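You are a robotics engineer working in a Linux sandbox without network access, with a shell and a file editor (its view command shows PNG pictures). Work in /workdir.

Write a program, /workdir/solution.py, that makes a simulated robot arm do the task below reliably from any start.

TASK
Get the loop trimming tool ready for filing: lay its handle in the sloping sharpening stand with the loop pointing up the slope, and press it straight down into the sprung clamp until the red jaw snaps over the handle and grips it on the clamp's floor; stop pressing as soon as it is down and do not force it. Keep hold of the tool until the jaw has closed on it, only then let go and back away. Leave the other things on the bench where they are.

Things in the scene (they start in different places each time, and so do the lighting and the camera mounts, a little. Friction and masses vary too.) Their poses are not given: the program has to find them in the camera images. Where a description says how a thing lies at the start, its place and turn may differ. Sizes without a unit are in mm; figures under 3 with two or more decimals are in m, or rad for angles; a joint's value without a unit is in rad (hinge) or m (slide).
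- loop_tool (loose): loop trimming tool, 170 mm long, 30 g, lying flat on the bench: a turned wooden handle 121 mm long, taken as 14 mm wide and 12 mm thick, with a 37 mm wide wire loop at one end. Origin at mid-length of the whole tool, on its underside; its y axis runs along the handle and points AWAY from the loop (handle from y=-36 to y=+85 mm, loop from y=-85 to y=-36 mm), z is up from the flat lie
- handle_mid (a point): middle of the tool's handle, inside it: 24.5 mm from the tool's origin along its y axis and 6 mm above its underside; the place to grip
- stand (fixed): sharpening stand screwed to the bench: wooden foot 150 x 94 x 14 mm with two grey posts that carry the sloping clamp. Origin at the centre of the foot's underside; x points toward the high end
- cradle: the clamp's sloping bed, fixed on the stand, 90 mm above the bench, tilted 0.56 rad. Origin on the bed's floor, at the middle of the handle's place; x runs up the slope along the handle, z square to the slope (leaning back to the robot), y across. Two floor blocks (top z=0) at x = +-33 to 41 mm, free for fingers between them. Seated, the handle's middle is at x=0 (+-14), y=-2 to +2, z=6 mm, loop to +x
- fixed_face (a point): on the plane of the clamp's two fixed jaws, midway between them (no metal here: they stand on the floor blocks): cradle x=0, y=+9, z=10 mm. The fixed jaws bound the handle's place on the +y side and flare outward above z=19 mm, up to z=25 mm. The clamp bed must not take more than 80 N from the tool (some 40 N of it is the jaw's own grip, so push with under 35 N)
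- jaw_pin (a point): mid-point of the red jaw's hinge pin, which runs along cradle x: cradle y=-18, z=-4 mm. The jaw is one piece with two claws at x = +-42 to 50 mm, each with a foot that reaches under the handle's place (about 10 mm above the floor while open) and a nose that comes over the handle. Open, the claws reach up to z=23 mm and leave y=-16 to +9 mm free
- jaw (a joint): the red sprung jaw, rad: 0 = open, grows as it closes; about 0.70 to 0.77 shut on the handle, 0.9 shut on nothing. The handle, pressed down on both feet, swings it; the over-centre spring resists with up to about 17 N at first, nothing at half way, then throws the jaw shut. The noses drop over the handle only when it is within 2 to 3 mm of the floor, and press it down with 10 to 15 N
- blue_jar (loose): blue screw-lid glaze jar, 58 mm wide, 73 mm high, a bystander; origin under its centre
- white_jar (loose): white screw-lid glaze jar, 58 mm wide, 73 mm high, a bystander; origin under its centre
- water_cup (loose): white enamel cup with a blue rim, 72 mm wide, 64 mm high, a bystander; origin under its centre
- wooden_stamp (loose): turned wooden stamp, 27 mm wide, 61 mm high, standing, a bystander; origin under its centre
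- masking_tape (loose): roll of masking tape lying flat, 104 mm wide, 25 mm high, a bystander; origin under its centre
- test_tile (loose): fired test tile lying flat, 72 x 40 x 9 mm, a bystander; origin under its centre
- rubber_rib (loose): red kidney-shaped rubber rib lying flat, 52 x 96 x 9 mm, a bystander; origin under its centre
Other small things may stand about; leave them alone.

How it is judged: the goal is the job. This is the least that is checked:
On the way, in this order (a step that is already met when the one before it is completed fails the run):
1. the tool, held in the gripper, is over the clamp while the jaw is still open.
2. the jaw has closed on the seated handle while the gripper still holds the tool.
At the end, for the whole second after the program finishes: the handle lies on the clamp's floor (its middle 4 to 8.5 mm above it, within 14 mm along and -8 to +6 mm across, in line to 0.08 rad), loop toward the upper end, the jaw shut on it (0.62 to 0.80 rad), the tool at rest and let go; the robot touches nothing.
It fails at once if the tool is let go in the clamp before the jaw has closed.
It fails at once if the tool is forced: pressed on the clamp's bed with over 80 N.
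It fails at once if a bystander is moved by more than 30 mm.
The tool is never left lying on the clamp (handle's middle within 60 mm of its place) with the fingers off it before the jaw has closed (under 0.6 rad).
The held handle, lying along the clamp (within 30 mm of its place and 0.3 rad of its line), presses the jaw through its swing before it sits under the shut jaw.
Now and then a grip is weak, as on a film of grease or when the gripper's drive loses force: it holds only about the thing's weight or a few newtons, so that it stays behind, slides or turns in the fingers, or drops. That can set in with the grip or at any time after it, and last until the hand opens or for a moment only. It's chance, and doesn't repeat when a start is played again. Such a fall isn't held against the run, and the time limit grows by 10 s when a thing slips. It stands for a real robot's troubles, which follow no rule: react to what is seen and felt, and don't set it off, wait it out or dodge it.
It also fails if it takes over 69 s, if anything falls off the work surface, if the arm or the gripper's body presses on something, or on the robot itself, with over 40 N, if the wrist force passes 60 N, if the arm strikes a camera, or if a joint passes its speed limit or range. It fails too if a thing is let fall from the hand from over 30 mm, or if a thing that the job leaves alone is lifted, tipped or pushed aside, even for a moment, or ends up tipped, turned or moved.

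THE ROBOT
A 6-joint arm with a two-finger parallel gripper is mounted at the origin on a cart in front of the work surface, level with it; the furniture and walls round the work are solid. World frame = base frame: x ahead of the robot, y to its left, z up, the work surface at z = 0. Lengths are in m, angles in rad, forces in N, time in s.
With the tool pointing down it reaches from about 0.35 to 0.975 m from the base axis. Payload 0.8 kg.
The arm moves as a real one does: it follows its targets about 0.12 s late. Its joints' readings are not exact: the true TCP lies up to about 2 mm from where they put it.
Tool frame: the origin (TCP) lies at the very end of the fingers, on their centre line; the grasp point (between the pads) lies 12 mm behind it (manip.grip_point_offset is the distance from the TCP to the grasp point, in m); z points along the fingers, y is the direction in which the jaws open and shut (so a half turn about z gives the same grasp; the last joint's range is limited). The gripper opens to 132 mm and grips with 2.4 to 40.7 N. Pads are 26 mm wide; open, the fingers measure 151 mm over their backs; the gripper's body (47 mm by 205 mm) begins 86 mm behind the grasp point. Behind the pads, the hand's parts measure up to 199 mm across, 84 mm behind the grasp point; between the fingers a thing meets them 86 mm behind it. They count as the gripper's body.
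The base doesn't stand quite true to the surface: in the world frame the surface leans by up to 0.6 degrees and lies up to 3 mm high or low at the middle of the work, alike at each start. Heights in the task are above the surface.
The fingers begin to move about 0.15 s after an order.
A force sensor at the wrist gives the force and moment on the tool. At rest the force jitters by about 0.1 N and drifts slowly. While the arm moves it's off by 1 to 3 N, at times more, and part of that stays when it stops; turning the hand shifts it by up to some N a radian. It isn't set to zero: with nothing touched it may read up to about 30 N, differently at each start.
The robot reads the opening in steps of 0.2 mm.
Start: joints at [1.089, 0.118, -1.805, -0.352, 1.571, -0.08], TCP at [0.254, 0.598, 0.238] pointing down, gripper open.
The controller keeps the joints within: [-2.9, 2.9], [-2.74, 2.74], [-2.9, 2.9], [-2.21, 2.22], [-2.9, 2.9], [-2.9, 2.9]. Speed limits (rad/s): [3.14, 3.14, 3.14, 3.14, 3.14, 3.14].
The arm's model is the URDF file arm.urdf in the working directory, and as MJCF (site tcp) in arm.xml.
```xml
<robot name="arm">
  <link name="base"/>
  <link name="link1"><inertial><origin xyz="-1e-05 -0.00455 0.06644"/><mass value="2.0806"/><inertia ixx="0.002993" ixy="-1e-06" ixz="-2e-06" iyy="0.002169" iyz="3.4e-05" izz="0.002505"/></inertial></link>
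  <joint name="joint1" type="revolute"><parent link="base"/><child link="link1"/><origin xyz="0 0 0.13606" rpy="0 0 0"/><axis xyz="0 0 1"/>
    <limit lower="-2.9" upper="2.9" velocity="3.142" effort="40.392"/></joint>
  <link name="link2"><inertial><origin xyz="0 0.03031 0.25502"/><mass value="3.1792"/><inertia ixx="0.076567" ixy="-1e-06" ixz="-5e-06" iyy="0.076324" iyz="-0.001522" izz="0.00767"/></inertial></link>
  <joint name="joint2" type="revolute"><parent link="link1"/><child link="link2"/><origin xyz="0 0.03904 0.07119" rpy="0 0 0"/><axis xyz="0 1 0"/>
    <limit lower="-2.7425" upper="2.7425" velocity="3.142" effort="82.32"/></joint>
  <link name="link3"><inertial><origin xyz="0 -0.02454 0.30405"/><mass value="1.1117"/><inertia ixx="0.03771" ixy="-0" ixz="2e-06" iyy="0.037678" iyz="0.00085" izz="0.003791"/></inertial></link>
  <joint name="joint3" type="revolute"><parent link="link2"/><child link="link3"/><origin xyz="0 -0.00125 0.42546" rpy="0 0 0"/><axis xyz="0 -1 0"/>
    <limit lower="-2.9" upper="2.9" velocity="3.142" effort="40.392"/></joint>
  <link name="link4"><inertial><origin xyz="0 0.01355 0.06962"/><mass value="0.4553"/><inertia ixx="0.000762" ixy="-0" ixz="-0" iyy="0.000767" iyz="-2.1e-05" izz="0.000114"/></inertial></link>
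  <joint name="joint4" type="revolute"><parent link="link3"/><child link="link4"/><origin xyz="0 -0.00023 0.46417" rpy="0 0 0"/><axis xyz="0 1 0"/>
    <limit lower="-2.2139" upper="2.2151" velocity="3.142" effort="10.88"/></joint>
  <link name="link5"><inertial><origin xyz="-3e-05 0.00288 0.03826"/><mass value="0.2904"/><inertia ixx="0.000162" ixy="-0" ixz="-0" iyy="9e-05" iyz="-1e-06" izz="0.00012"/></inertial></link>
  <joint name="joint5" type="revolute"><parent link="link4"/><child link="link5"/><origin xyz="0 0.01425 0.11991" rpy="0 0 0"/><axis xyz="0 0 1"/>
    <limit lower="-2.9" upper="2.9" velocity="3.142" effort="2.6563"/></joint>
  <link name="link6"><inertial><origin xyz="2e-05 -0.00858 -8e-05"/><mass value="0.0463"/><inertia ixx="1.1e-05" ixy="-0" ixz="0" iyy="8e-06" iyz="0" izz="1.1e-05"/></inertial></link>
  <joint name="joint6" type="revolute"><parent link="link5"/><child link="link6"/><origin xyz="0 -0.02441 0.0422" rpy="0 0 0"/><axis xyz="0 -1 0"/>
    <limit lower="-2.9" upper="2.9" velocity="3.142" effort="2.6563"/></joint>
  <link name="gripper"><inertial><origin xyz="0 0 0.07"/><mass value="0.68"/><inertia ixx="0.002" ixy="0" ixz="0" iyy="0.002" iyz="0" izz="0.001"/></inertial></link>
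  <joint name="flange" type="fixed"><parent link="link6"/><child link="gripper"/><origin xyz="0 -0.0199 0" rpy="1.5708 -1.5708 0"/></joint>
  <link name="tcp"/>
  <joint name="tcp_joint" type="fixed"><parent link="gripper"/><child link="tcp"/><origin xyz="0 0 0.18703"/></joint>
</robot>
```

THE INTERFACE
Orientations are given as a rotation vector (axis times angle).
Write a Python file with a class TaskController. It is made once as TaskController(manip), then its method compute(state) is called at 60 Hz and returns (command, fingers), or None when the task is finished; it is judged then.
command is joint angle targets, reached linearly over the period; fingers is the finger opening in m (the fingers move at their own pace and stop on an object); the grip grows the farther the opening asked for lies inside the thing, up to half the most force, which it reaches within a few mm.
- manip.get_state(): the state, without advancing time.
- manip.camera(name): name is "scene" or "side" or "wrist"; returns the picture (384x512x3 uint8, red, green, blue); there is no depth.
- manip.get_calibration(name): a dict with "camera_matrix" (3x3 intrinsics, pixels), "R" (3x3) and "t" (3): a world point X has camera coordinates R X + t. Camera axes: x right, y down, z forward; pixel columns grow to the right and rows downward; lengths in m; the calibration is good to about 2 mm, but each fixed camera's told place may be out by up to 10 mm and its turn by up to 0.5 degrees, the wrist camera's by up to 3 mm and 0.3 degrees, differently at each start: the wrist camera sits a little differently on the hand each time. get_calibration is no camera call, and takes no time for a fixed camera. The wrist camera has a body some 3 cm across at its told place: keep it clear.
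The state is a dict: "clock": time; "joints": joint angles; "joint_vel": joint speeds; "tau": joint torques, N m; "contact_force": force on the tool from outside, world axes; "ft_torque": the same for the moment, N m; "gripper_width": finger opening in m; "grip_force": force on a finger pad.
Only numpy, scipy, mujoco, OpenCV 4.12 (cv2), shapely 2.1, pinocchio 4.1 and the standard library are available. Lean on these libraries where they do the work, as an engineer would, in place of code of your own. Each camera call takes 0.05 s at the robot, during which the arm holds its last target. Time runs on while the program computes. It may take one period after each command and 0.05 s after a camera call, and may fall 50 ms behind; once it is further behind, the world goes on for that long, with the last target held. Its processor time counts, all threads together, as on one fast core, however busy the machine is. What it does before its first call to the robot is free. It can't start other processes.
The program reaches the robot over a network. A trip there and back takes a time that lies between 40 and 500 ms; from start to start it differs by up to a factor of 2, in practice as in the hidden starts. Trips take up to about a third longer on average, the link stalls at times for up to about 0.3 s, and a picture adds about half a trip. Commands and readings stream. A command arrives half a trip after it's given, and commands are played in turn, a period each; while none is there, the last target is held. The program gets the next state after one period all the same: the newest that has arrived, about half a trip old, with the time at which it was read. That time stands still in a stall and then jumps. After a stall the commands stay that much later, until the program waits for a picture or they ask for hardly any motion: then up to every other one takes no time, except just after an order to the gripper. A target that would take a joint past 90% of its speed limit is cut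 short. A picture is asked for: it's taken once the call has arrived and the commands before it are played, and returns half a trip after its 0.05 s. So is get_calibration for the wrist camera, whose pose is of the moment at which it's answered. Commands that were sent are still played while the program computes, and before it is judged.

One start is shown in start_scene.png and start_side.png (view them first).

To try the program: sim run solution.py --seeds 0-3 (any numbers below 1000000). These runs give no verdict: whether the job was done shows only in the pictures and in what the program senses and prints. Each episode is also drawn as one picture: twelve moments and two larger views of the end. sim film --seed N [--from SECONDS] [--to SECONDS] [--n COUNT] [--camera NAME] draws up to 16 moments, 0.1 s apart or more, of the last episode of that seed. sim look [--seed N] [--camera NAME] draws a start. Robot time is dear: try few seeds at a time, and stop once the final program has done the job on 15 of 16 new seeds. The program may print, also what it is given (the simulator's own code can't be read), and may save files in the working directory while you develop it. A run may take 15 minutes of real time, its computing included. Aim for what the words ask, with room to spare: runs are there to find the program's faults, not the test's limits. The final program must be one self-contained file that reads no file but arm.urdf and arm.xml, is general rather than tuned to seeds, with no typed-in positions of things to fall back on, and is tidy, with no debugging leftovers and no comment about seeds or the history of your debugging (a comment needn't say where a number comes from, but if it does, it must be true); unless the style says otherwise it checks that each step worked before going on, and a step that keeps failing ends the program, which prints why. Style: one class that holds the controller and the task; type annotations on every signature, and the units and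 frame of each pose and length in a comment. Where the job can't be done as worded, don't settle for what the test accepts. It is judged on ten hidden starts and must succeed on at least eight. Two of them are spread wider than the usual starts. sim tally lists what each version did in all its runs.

View /workdir/start_scene.png

View /workdir/start_side.png

```bash
cd /workdir; ls -la; cat arm.xml; sim --help; nproc; python -V
```

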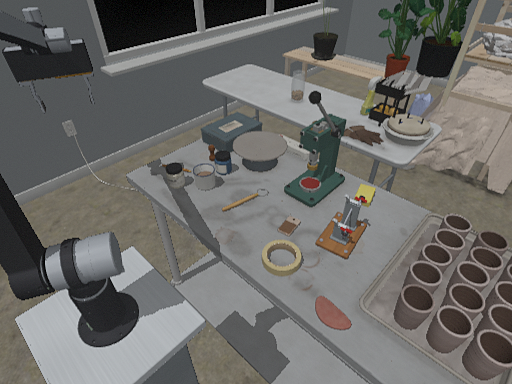

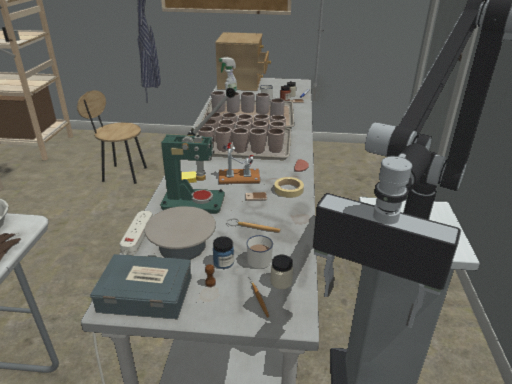

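```text
total 632
drwxr-xr-x  3 agent agent   4096 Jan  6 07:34 .
drwxr-xr-x 23 root  root    4096 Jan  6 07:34 ..
-rw-r--r--  1 agent agent   3028 Jan  1  1970 arm.urdf
-rw-r--r--  1 agent agent   2073 Jan  1  1970 arm.xml
drwxr-xr-x  2 agent agent   4096 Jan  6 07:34 pics
-rw-r--r--  1 agent agent 324823 Jan  1  1970 start_scene.png
-rw-r--r--  1 agent agent 296908 Jan  1  1970 start_side.png
<mujoco model="arm">
  <compiler angle="radian" eulerseq="XYZ"/>
  <worldbody>
    <body name="link1" pos="0 0 0.13606" euler="0 0 0">
      <joint name="joint1" axis="0 0 1" range="-2.9 2.9" armature="0.207"/>
      <inertial pos="-1e-05 -0.00455 0.06644" mass="2.0806" fullinertia="0.002993 0.002169 0.002505 -1e-06 -2e-06 3.4e-05"/>
      <body name="link2" pos="0 0.03904 0.07119" euler="0 0 0">
        <joint name="joint2" axis="0 1 0" range="-2.7425 2.7425" armature="0.396"/>
        <inertial pos="0 0.03031 0.25502" mass="3.1792" fullinertia="0.076567 0.076324 0.00767 -1e-06 -5e-06 -0.001522"/>
        <body name="link3" pos="0 -0.00125 0.42546" euler="0 0 0">
          <joint name="joint3" axis="0 -1 0" range="-2.9 2.9" armature="0.128"/>
          <inertial pos="0 -0.02454 0.30405" mass="1.1117" fullinertia="0.03771 0.037678 0.003791 -0 2e-06 0.00085"/>
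          <body name="link4" pos="0 -0.00023 0.46417" euler="0 0 0">
            <joint name="joint4" axis="0 1 0" range="-2.2139 2.2151" armature="0.0216"/>
            <inertial pos="0 0.01355 0.06962" mass="0.4553" fullinertia="0.000762 0.000767 0.000114 -0 -0 -2.1e-05"/>
            <body name="link5" pos="0 0.01425 0.11991" euler="0 0 0">
              <joint name="joint5" axis="0 0 1" range="-2.9 2.9" armature="0.00568"/>
              <inertial pos="-3e-05 0.00288 0.03826" mass="0.2904" fullinertia="0.000162 9e-05 0.00012 -0 -0 -1e-06"/>
              <body name="link6" pos="0 -0.02441 0.0422" euler="0 0 0">
                <joint name="joint6" axis="0 -1 0" range="-2.9 2.9" armature="0.00251"/>
                <inertial pos="2e-05 -0.00858 -8e-05" mass="0.0463" fullinertia="1.1e-05 8e-06 1.1e-05 -0 0 0"/>
                <body name="gripper" pos="0 -0.0199 0" euler="1.5708 -1.5708 0">
                  <inertial pos="0 0 0.070" mass="0.68" diaginertia="0.002 0.002 0.001"/>
                  <site name="tcp" pos="0 0 0.18703"/>
                </body>
              </body>
            </body>
          </body>
        </body>
      </body>
    </body>
  </worldbody>
</mujoco>usage: sim [-h] {run,look,film,tally} ...

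positional arguments:
  {run,look,film,tally}

options:
  -h, --help            show this help message and exit
4
Python 3.13.15
```

```bash
cd /workdir; for c in run look film tally; do sim $c --help; done; sim look --seed 1; sim look --seed 2 --camera wrist; ls pics; python -c "import matplotlib; print('mpl')"; python -c "import PIL; print('pil')"
```

```text
usage: sim run [-h] [--seeds SEEDS] [--film] program

positional arguments:
  program

options:
  -h, --help     show this help message and exit
  --seeds SEEDS
  --film
usage: sim look [-h] [--seed SEED] [--camera CAMERA]

options:
  -h, --help       show this help message and exit
  --seed SEED
  --camera CAMERA
usage: sim film [-h] [--seed SEED] [--from START] [--to STOP] [--n N]
                [--camera CAMERA]

options:
  -h, --help       show this help message and exit
  --seed SEED
  --from START
  --to STOP
  --n N
  --camera CAMERA
usage: sim tally [-h] [program]

positional arguments:
  program

options:
  -h, --help  show this help message and exit
picture: /workdir/pics/look_1.png
picture: /workdir/pics/look_2.png
look_1.png
look_2.png
pil
Traceback (most recent call last):
  File "<string>", line 1, in <module>
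    import matplotlib; print('mpl')
    ^^^^^^^^^^^^^^^^^
ModuleNotFoundError: No module named 'matplotlib'
```

View /workdir/pics/look_1.png

View /workdir/pics/look_2.png

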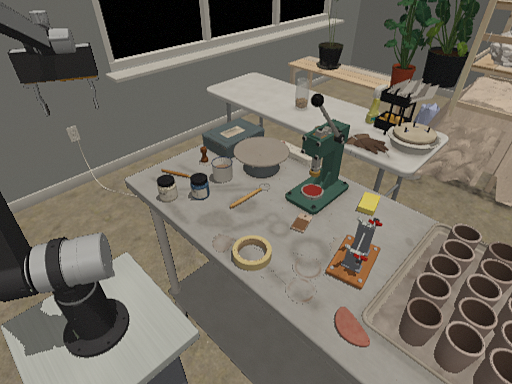

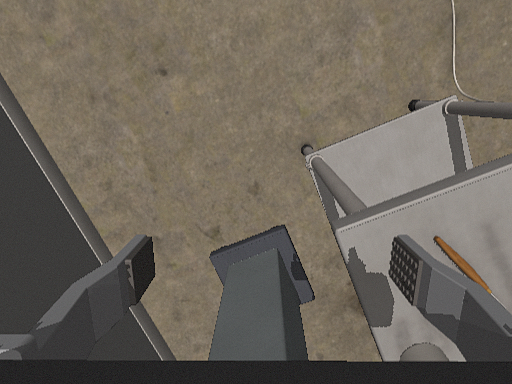

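```bash
cd /workdir; mkdir -p dev data; cat > dev/probe.py <<'E'
import numpy as np, pickle, time
class TaskController:
    def __init__(s, m):
        s.m=m; np.set_printoptions(precision=4,suppress=True)
        print([a for a in dir(m) if not a.startswith('_')], m.grip_point_offset)
        st=m.get_state(); print(st)
        for c in ('scene','side','wrist'):
            k=m.get_calibration(c); print(c,k, -k['R'].T@k['t'], m.get_state()['clock'])
        s.n=0
    def compute(s,st):
        s.n+=1
        if s.n<20: print(st['clock']); return st['joints'],0.13
        return None
E
sim run dev/probe.py --seeds 0; for i in 3 4 5 6 7 8 9 10 11; do sim look --seed $i >/dev/null; done
python -c "
import cv2,numpy as np
im=[cv2.imread(f'pics/look_{i}.png') for i in range(3,12)]
im=[cv2.resize(i[100:360,110:450],None,fx=1.8,fy=1.8,interpolation=cv2.INTER_CUBIC) for i in im]
cv2.imwrite('pics/m.png',np.vstack([np.hstack(im[i:i+3]) for i in (0,3,6)]))"
```

View /workdir/pics/m.png

```text
seed 0: ran (1.78 s)
  peaks (forces smoothed over 0.04 s; joint_speed as a share of its limit): {'wrist_N': 2.91, 'joint_speed': 0.06}
  printed:
    ['MotionError', 'camera', 'get_calibration', 'get_state', 'grip_point_offset'] 0.0115
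    {'clock': 0.0, 'joints': array([ 1.084 ,  0.1251, -1.8163, -0.3391,  1.5658, -0.0802]), 'joint_vel': array([ 0.0017, -0.0276,  0.0924, -0.1   ,  0.0041, -0.0003]), 'tau': array([  0.1107, -12.061 ,  10.4603,  -1.7619,   0.0013,   0.0046]), 'contact_force': array([  4.2888,   8.3386, -13.9732]), 'ft_torque': array([ 0.2148, -0.2584, -0.0869]), 'grip_force': 0.0, 'gripper_width': 0.132239}
    scene {'camera_matrix': array([[324.2257,   0.    , 256.6254],
           [  0.    , 324.2257, 193.0465],
           [  0.    ,   0.    ,   1.    ]]), 'R': array([[ 0.7011, -0.7127, -0.0215],
           [-0.4558, -0.4248, -0.7822],
           [ 0.5484,  0.5582, -0.6227]]), 't': array([-0.3327,  0.2733,  0.7207])} [-0.0374 -0.5233  0.6554] 0.0
    side {'camera_matrix': array([[434.4384,   0.    , 257.2884],
           [  0.    , 434.4384, 195.407 ],
           [  0.    ,   0.    ,   1.    ]]), 'R': array([[-0.995 , -0.0988, -0.0147],
           [-0.0368,  0.4994, -0.8656],
           [ 0.0929, -0.8607, -0.5005]]), 't': array([0.47  , 0.0907, 1.3197])} [0.3484 1.137  0.7459] 0.0
    wrist {'camera_matrix': array([[324.5247,   0.    , 260.5899],
           [  0.    , 324.5247, 198.949 ],
           [  0.    ,   0.    ,   1.    ]]), 'R': array([[ 0.9183, -0.3958,  0.002 ],
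           [-0.3784, -0.8765,  0.2975],
           [-0.116 , -0.274 , -0.9547]]), 't': array([0.0032, 0.5761, 0.5892])} [0.2835 0.6676 0.3911] 0.0417
    0.0417
    0.0583
    0.075
    0.0917
    0.1
    0.1167
    0.1333
    0.15
    0.1667
    0.1833
    0.2
    0.2167
    0.2417
    0.2583
    0.2667
    0.2667
    0.2667
    0.2667
    0.3417
seed 0 drawn, picture: /workdir/pics/film_1_0.png
1 run
```

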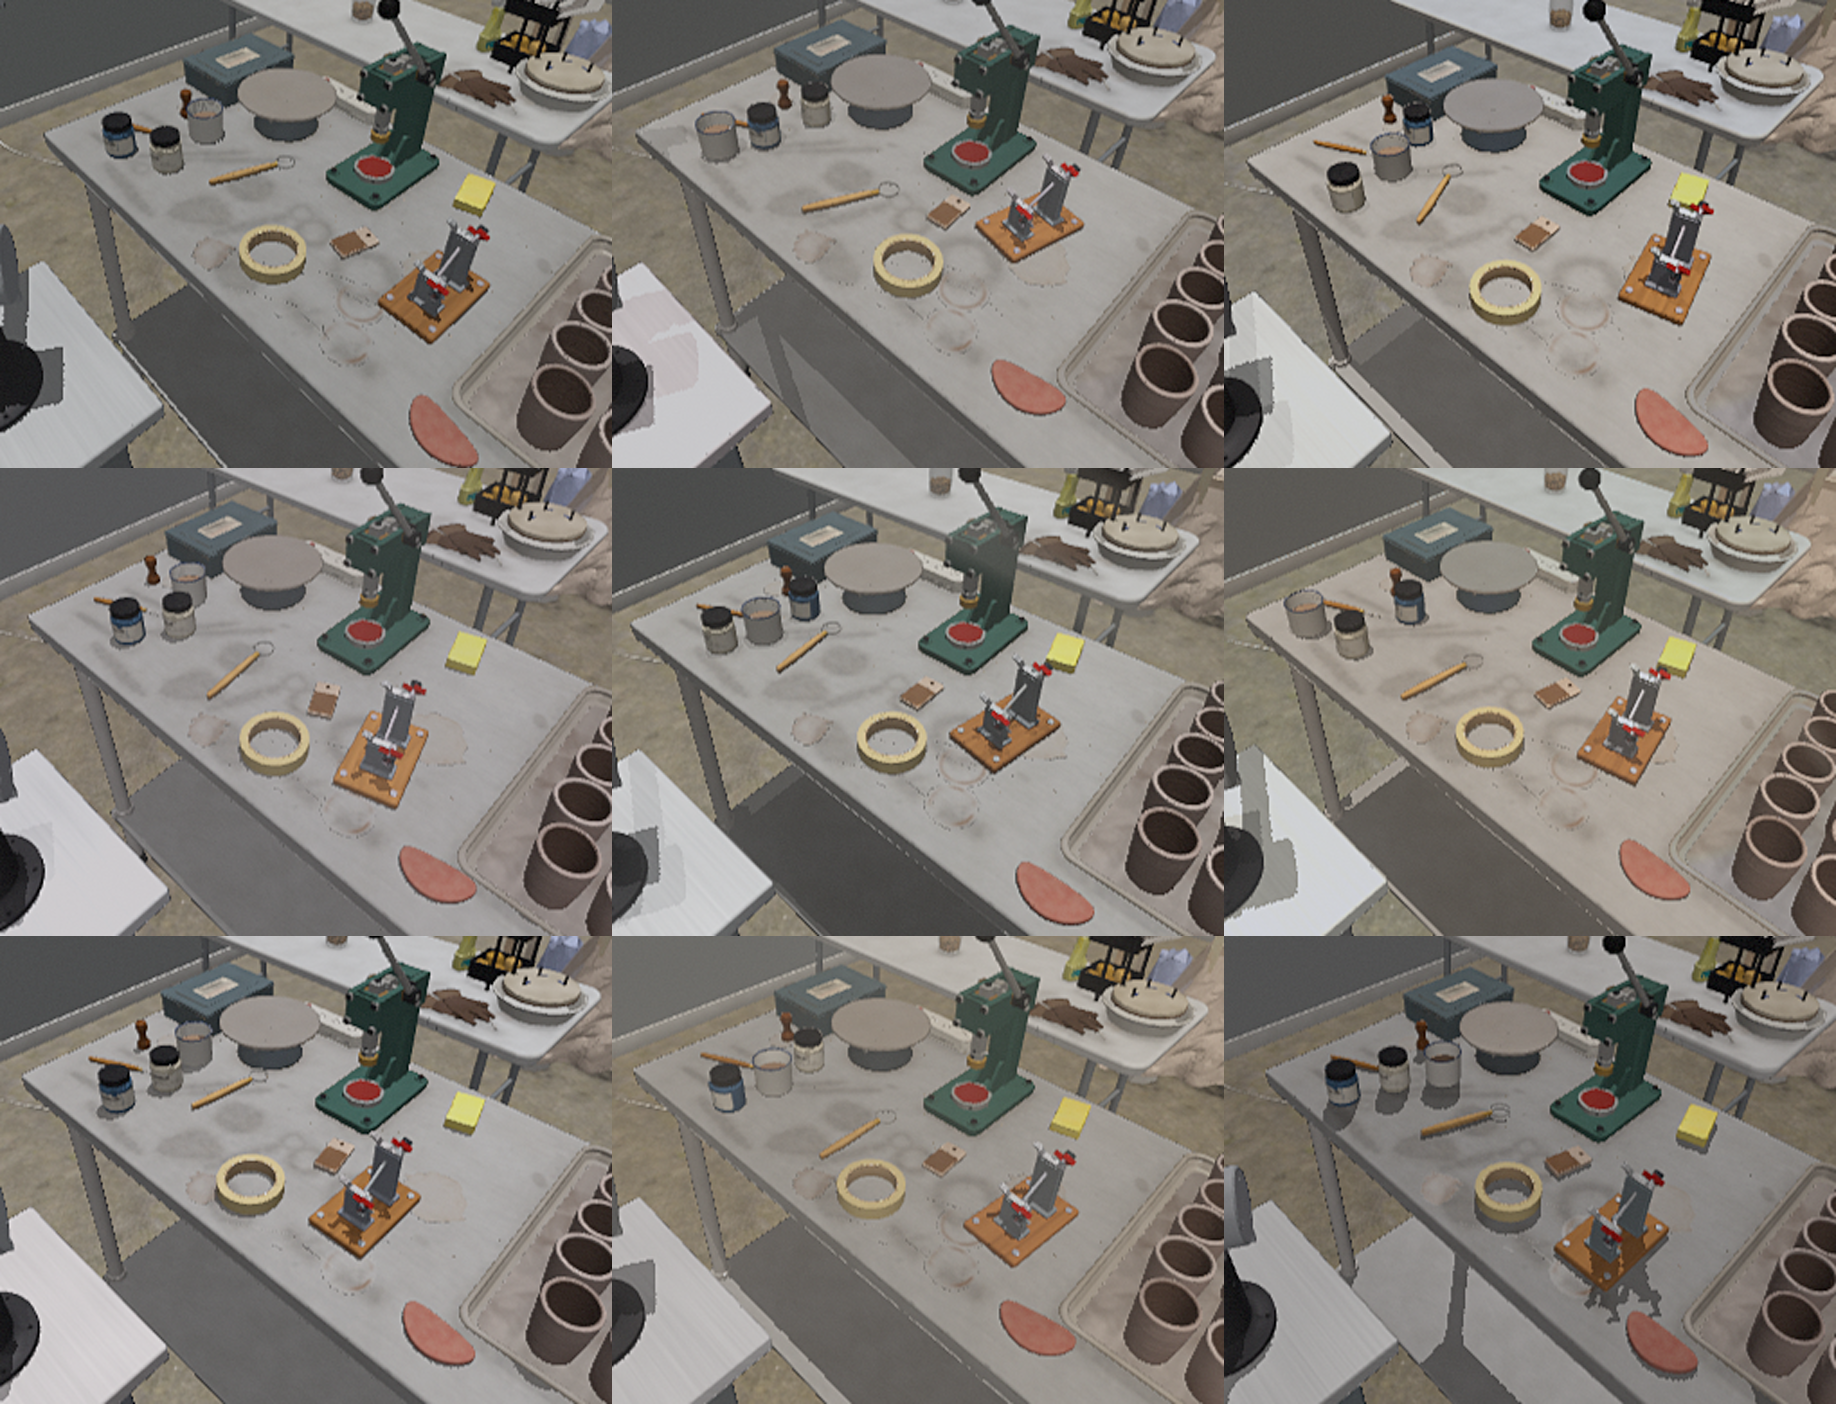

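```bash
cd /workdir; cat > dev/g.py <<'E'
import numpy as np, mujoco, cv2
np.set_printoptions(precision=4,suppress=True)
m=mujoco.MjModel.from_xml_path('arm.xml'); d=mujoco.MjData(m)
def fk(q):
    d.qpos[:]=q; mujoco.mj_kinematics(m,d); return d.site_xpos[0].copy(), d.site_xmat[0].reshape(3,3).copy()
p,R=fk([1.089, 0.118, -1.805, -0.352, 1.571, -0.08]); print(p,R)
p,R=fk([ 1.084 ,  0.1251, -1.8163, -0.3391,  1.5658, -0.0802]); print(p,R)
Rc=np.array([[ 0.9183, -0.3958,  0.002 ],[-0.3784, -0.8765,  0.2975],[-0.116 , -0.274 , -0.9547]]); c=np.array([0.2835,0.6676,0.3911])
print(R.T@(c-p), R.T@Rc.T)
K=np.array([[324.2257,0,256.6254],[0,324.2257,193.0465],[0,0,1]]);Rs=np.array([[ 0.7011, -0.7127, -0.0215],[-0.4558, -0.4248, -0.7822],[ 0.5484,  0.5582, -0.6227]]);cs=np.array([-0.0374,-0.5233,0.6554])
def bp(u,v,z):
    r=Rs.T@np.linalg.inv(K)@[u,v,1]; return cs+r*(z-cs[2])/r[2]
for n,u,v,z in [('tool end',223,209,.006),('loop',263,192,.006),('stand',342,235,.014),('press fl',285,190,.02),('press fr',312,205,.02),('press br',344,180,.02),('corner',128,175,0),('edge',380,375,0),('tray',365,303,0),('wheel',260,165,0),('jar',175,183,0)]: print(n,bp(u,v,z))
Ks=np.array([[434.4384,0,257.2884],[0,434.4384,195.407],[0,0,1]]);R2=np.array([[-0.995 , -0.0988, -0.0147],[-0.0368,  0.4994, -0.8656],[ 0.0929, -0.8607, -0.5005]]);t2=np.array([0.47  , 0.0907, 1.3197])
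for z in (.2,.25,.3,.35):
    X=bp(315,98,z); x=Ks@(R2@X+t2); print(X,x[:2]/x[2])
E
python dev/g.py; sim look --seed 0; python -c "
import cv2
a=cv2.imread('start_side.png');cv2.imwrite('pics/m.png',cv2.resize(a[100:300,130:330],None,fx=5,fy=5,interpolation=cv2.INTER_CUBIC))"
```

View /workdir/pics/m.png

```text
[0.2542 0.5981 0.2383] [[ 0.3911  0.9204 -0.0003]
 [ 0.9204 -0.3911 -0.0001]
 [-0.0002 -0.0002 -1.    ]]
[0.2548 0.5898 0.2249] [[ 0.3953  0.9185 -0.0103]
 [ 0.918  -0.3954 -0.0302]
 [-0.0318  0.0025 -0.9995]]
[ 0.0775 -0.004  -0.1687] [[-0.0005 -0.9637 -0.267 ]
 [ 1.     -0.0003 -0.0006]
 [ 0.0005 -0.267   0.9637]]
tool end [0.4093 0.079  0.006 ]
loop [0.5524 0.0476 0.006 ]
stand [ 0.5552 -0.2459  0.014 ]
press fl [ 0.5947 -0.0088  0.02  ]
press fr [ 0.5942 -0.1152  0.02  ]
press br [ 0.7669 -0.1154  0.02  ]
corner [0.3021 0.4697 0.    ]
edge [ 0.3053 -0.4935  0.    ]
tray [ 0.4225 -0.3945  0.    ]
wheel [0.6651 0.1702 0.    ]
jar [0.3892 0.3064 0.    ]
[0.8891 0.1122 0.2   ] [102.8073 174.1146]
[0.7874 0.0425 0.25  ] [143.9062 148.3097]
[ 0.6857 -0.0273  0.3   ] [183.3319 123.5554]
[ 0.5839 -0.0971  0.35  ] [221.1845  99.7888]
picture: /workdir/pics/look_12.png
```

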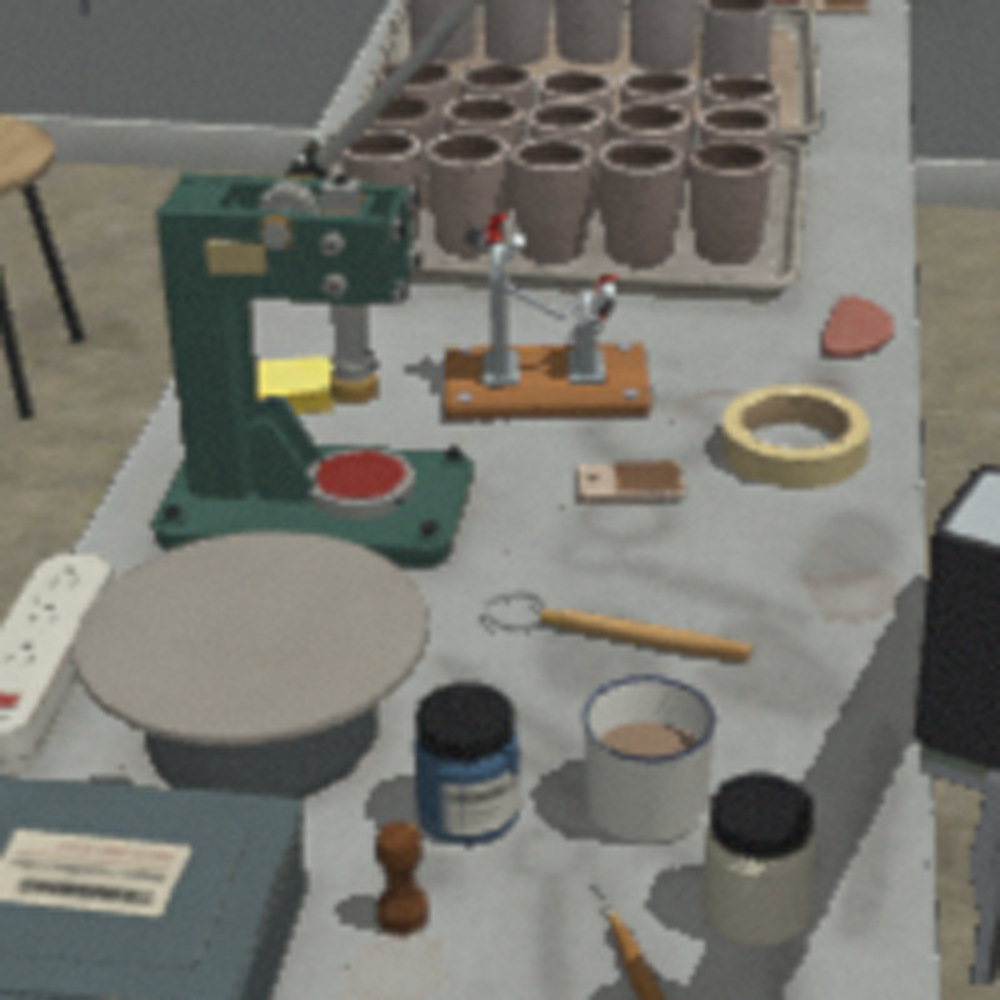

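```bash
cd /workdir; cat > dev/survey.py <<'E'
import numpy as np, pickle, mujoco, cv2, time, os
from scipy.spatial.transform import Rotation as Rot, Slerp
def down(yaw,tilt=0.):
    return Rot.from_euler('z',yaw).as_matrix()@Rot.from_euler('y',-tilt).as_matrix()@np.diag([1.,-1,-1])
class TaskController:
    def __init__(s, m):
        s.m=m; np.set_printoptions(precision=4,suppress=True)
        s.M=mujoco.MjModel.from_xml_path('arm.xml'); s.D=mujoco.MjData(s.M)
        s.q=None; s.g=s.run(); s.w=0.13; s.shots=[]; s.log=[]
    def fk(s,q):
        s.D.qpos[:]=q; mujoco.mj_kinematics(s.M,s.D); return s.D.site_xpos[0].copy(), s.D.site_xmat[0].reshape(3,3).copy()
    def ik(s,p,R,q):
        q=q.copy(); J=np.zeros((6,6))
        for i in range(20):
            p0,R0=s.fk(q); e=np.r_[p-p0,Rot.from_matrix(R@R0.T).as_rotvec()]
            if abs(e).max()<1e-6: break
            mujoco.mj_comPos(s.M,s.D); mujoco.mj_jacSite(s.M,s.D,J[:3],J[3:],0)
            q+=J.T@np.linalg.solve(J@J.T+1e-6*np.eye(6),e)
        return q
    def move(s,p,R,T):
        p0,R0=s.fk(s.q); rv=Rot.from_matrix(R@R0.T).as_rotvec(); n=int(T*60); p=np.array(p)
        for i in range(1,n+1):
            u=i/n; u=u**3*(10-15*u+6*u*u)
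            s.q=s.ik(p0+u*(p-p0),Rot.from_rotvec(rv*u).as_matrix()@R0,s.q); yield
        for i in range(30): yield
    def shot(s,c='wrist'):
        t0=s.m.get_state()['clock']
        im=s.m.camera(c); t1=s.m.get_state()['clock'];k=s.m.get_calibration(c); st=s.m.get_state()
        print(c,t0,t1,st['clock'],st['joints']-s.q, st['contact_force'])
        s.shots.append((c,im,k,st,s.q.copy()))
    def run(s):
        for i in range(10): yield
        s.shot('scene'); s.shot('side')
        im=s.shots[0][1]; k=s.shots[0][2]
        def bp(u,v,z):
            c=-k['R'].T@k['t']; r=k['R'].T@np.linalg.inv(k['camera_matrix'])@[u,v,1]; return c+r*(z-c[2])/r[2]
        h=cv2.cvtColor(im,cv2.COLOR_RGB2HSV); mk=cv2.inRange(h,(8,140,70),(18,255,255)); mk[:200]=0; mk[:,:290]=0; mk[:,420:]=0; mk[300:]=0
        v,u=np.nonzero(mk); S=bp(np.median(u),np.median(v),.014); S[2]=0; print('stand',S)
        yield from s.move([.42,.15,.22],down(0),2.); s.shot()
        yield from s.move([.44,.12,.10],down(0),1.); s.shot()
        yield from s.move([.38,.0,.22],down(0),1.); s.shot()
        yield from s.move([S[0]-.10,S[1],.24],down(0),1.5); s.shot()
        yield from s.move([S[0]-.03,S[1],.17],down(0),1.); s.shot()
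        yield from s.move([S[0]-.06,S[1],.19],down(0,.56),1.); s.shot()
        yield from s.move([S[0]-.035,S[1],.145],down(0,.56),1.); s.shot()
        yield from s.move([S[0]-.09,S[1]-.07,.17],down(0.7,.56),1.5); s.shot()
        yield from s.move([S[0]-.10,S[1]+.04,.17],down(-0.6,.7),2); s.shot()
        yield from s.move([S[0]-.13,S[1],.14],down(0,1.0),2); s.shot()
        pickle.dump((s.shots,s.log),open(f'data/survey_{len(os.listdir("data"))}.pkl','wb'))
    def compute(s,st):
        if s.q is None: s.q=np.array([1.089, 0.118, -1.805, -0.352, 1.571, -0.08])
        s.st=st
        try: next(s.g)
        except StopIteration: return None
        s.log.append((st,s.q.copy()))
        return s.q,s.w
E
sim run dev/survey.py --seeds 0; ls data; python -c "
import pickle,cv2,numpy as np
S,L=pickle.load(open('data/survey_0.pkl','rb'))
im=[s[1][...,::-1] for s in S]
cv2.imwrite('pics/m.png',np.vstack([np.hstack(im[i:i+3]) for i in (0,3,6,9)]))"
```

View /workdir/pics/m.png

```text
seed 0: ran (23.32 s)
  peaks (forces smoothed over 0.04 s; joint_speed as a share of its limit): {'wrist_N': 2.81, 'joint_speed': 0.49}
  printed:
    scene 0.125 0.2667 0.2667 [-0.0052  0.0072 -0.0105  0.008  -0.0042 -0.0001] [  4.3765   8.0706 -14.1975]
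    side 0.2667 0.475 0.475 [-0.0034  0.0054 -0.007   0.0032 -0.0014 -0.0001] [  4.3621   7.7039 -14.9643]
    stand [ 0.6311 -0.2931  0.    ]
    wrist 2.975 3.1333 3.2083 [-0.     -0.0003  0.     -0.0003 -0.0002  0.0003] [ 10.8399   1.4941 -15.0282]
    wrist 4.7 4.8667 4.9583 [-0.0003 -0.0003  0.0001 -0.     -0.0009 -0.0007] [ 10.8658   1.5687 -14.6981]
    wrist 6.4583 6.6167 6.7 [ 0.0004  0.0002 -0.0004 -0.     -0.0015  0.0001] [ 10.9227   1.5754 -14.6996]
    wrist 8.7 8.875 8.95 [-0.0003 -0.0001 -0.0001 -0.0001 -0.0002 -0.0003] [ 10.3797   1.5155 -14.6937]
    wrist 10.4583 10.625 10.7083 [ 0.001  -0.0004  0.0007 -0.0002 -0.0012  0.    ] [ 10.8167   1.4187 -14.7233]
    wrist 12.2083 12.375 12.4583 [ 0.0001 -0.      0.0003  0.     -0.0011  0.0001] [  9.5847   1.6175 -10.3652]
    wrist 13.9667 14.125 14.1917 [ 0.0002 -0.0002  0.0002 -0.0002  0.     -0.    ] [  9.8039   1.3358 -10.165 ]
    wrist 16.1917 16.35 16.4917 [-0.0001 -0.     -0.0001 -0.     -0.0002 -0.0005] [  6.9021   5.6667 -10.2284]
    wrist 18.975 19.15 19.225 [-0.0004  0.0001  0.0001  0.      0.001   0.0008] [ 9.2333 -2.6155 -8.8796]
    wrist 21.725 21.8833 21.9833 [-0.0004 -0.0001 -0.     -0.0002 -0.0003 -0.0001] [ 7.3727  1.618  -7.3686]
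seed 0 drawn, picture: /workdir/pics/film_2_0.png
1 run
survey_0.pkl
```

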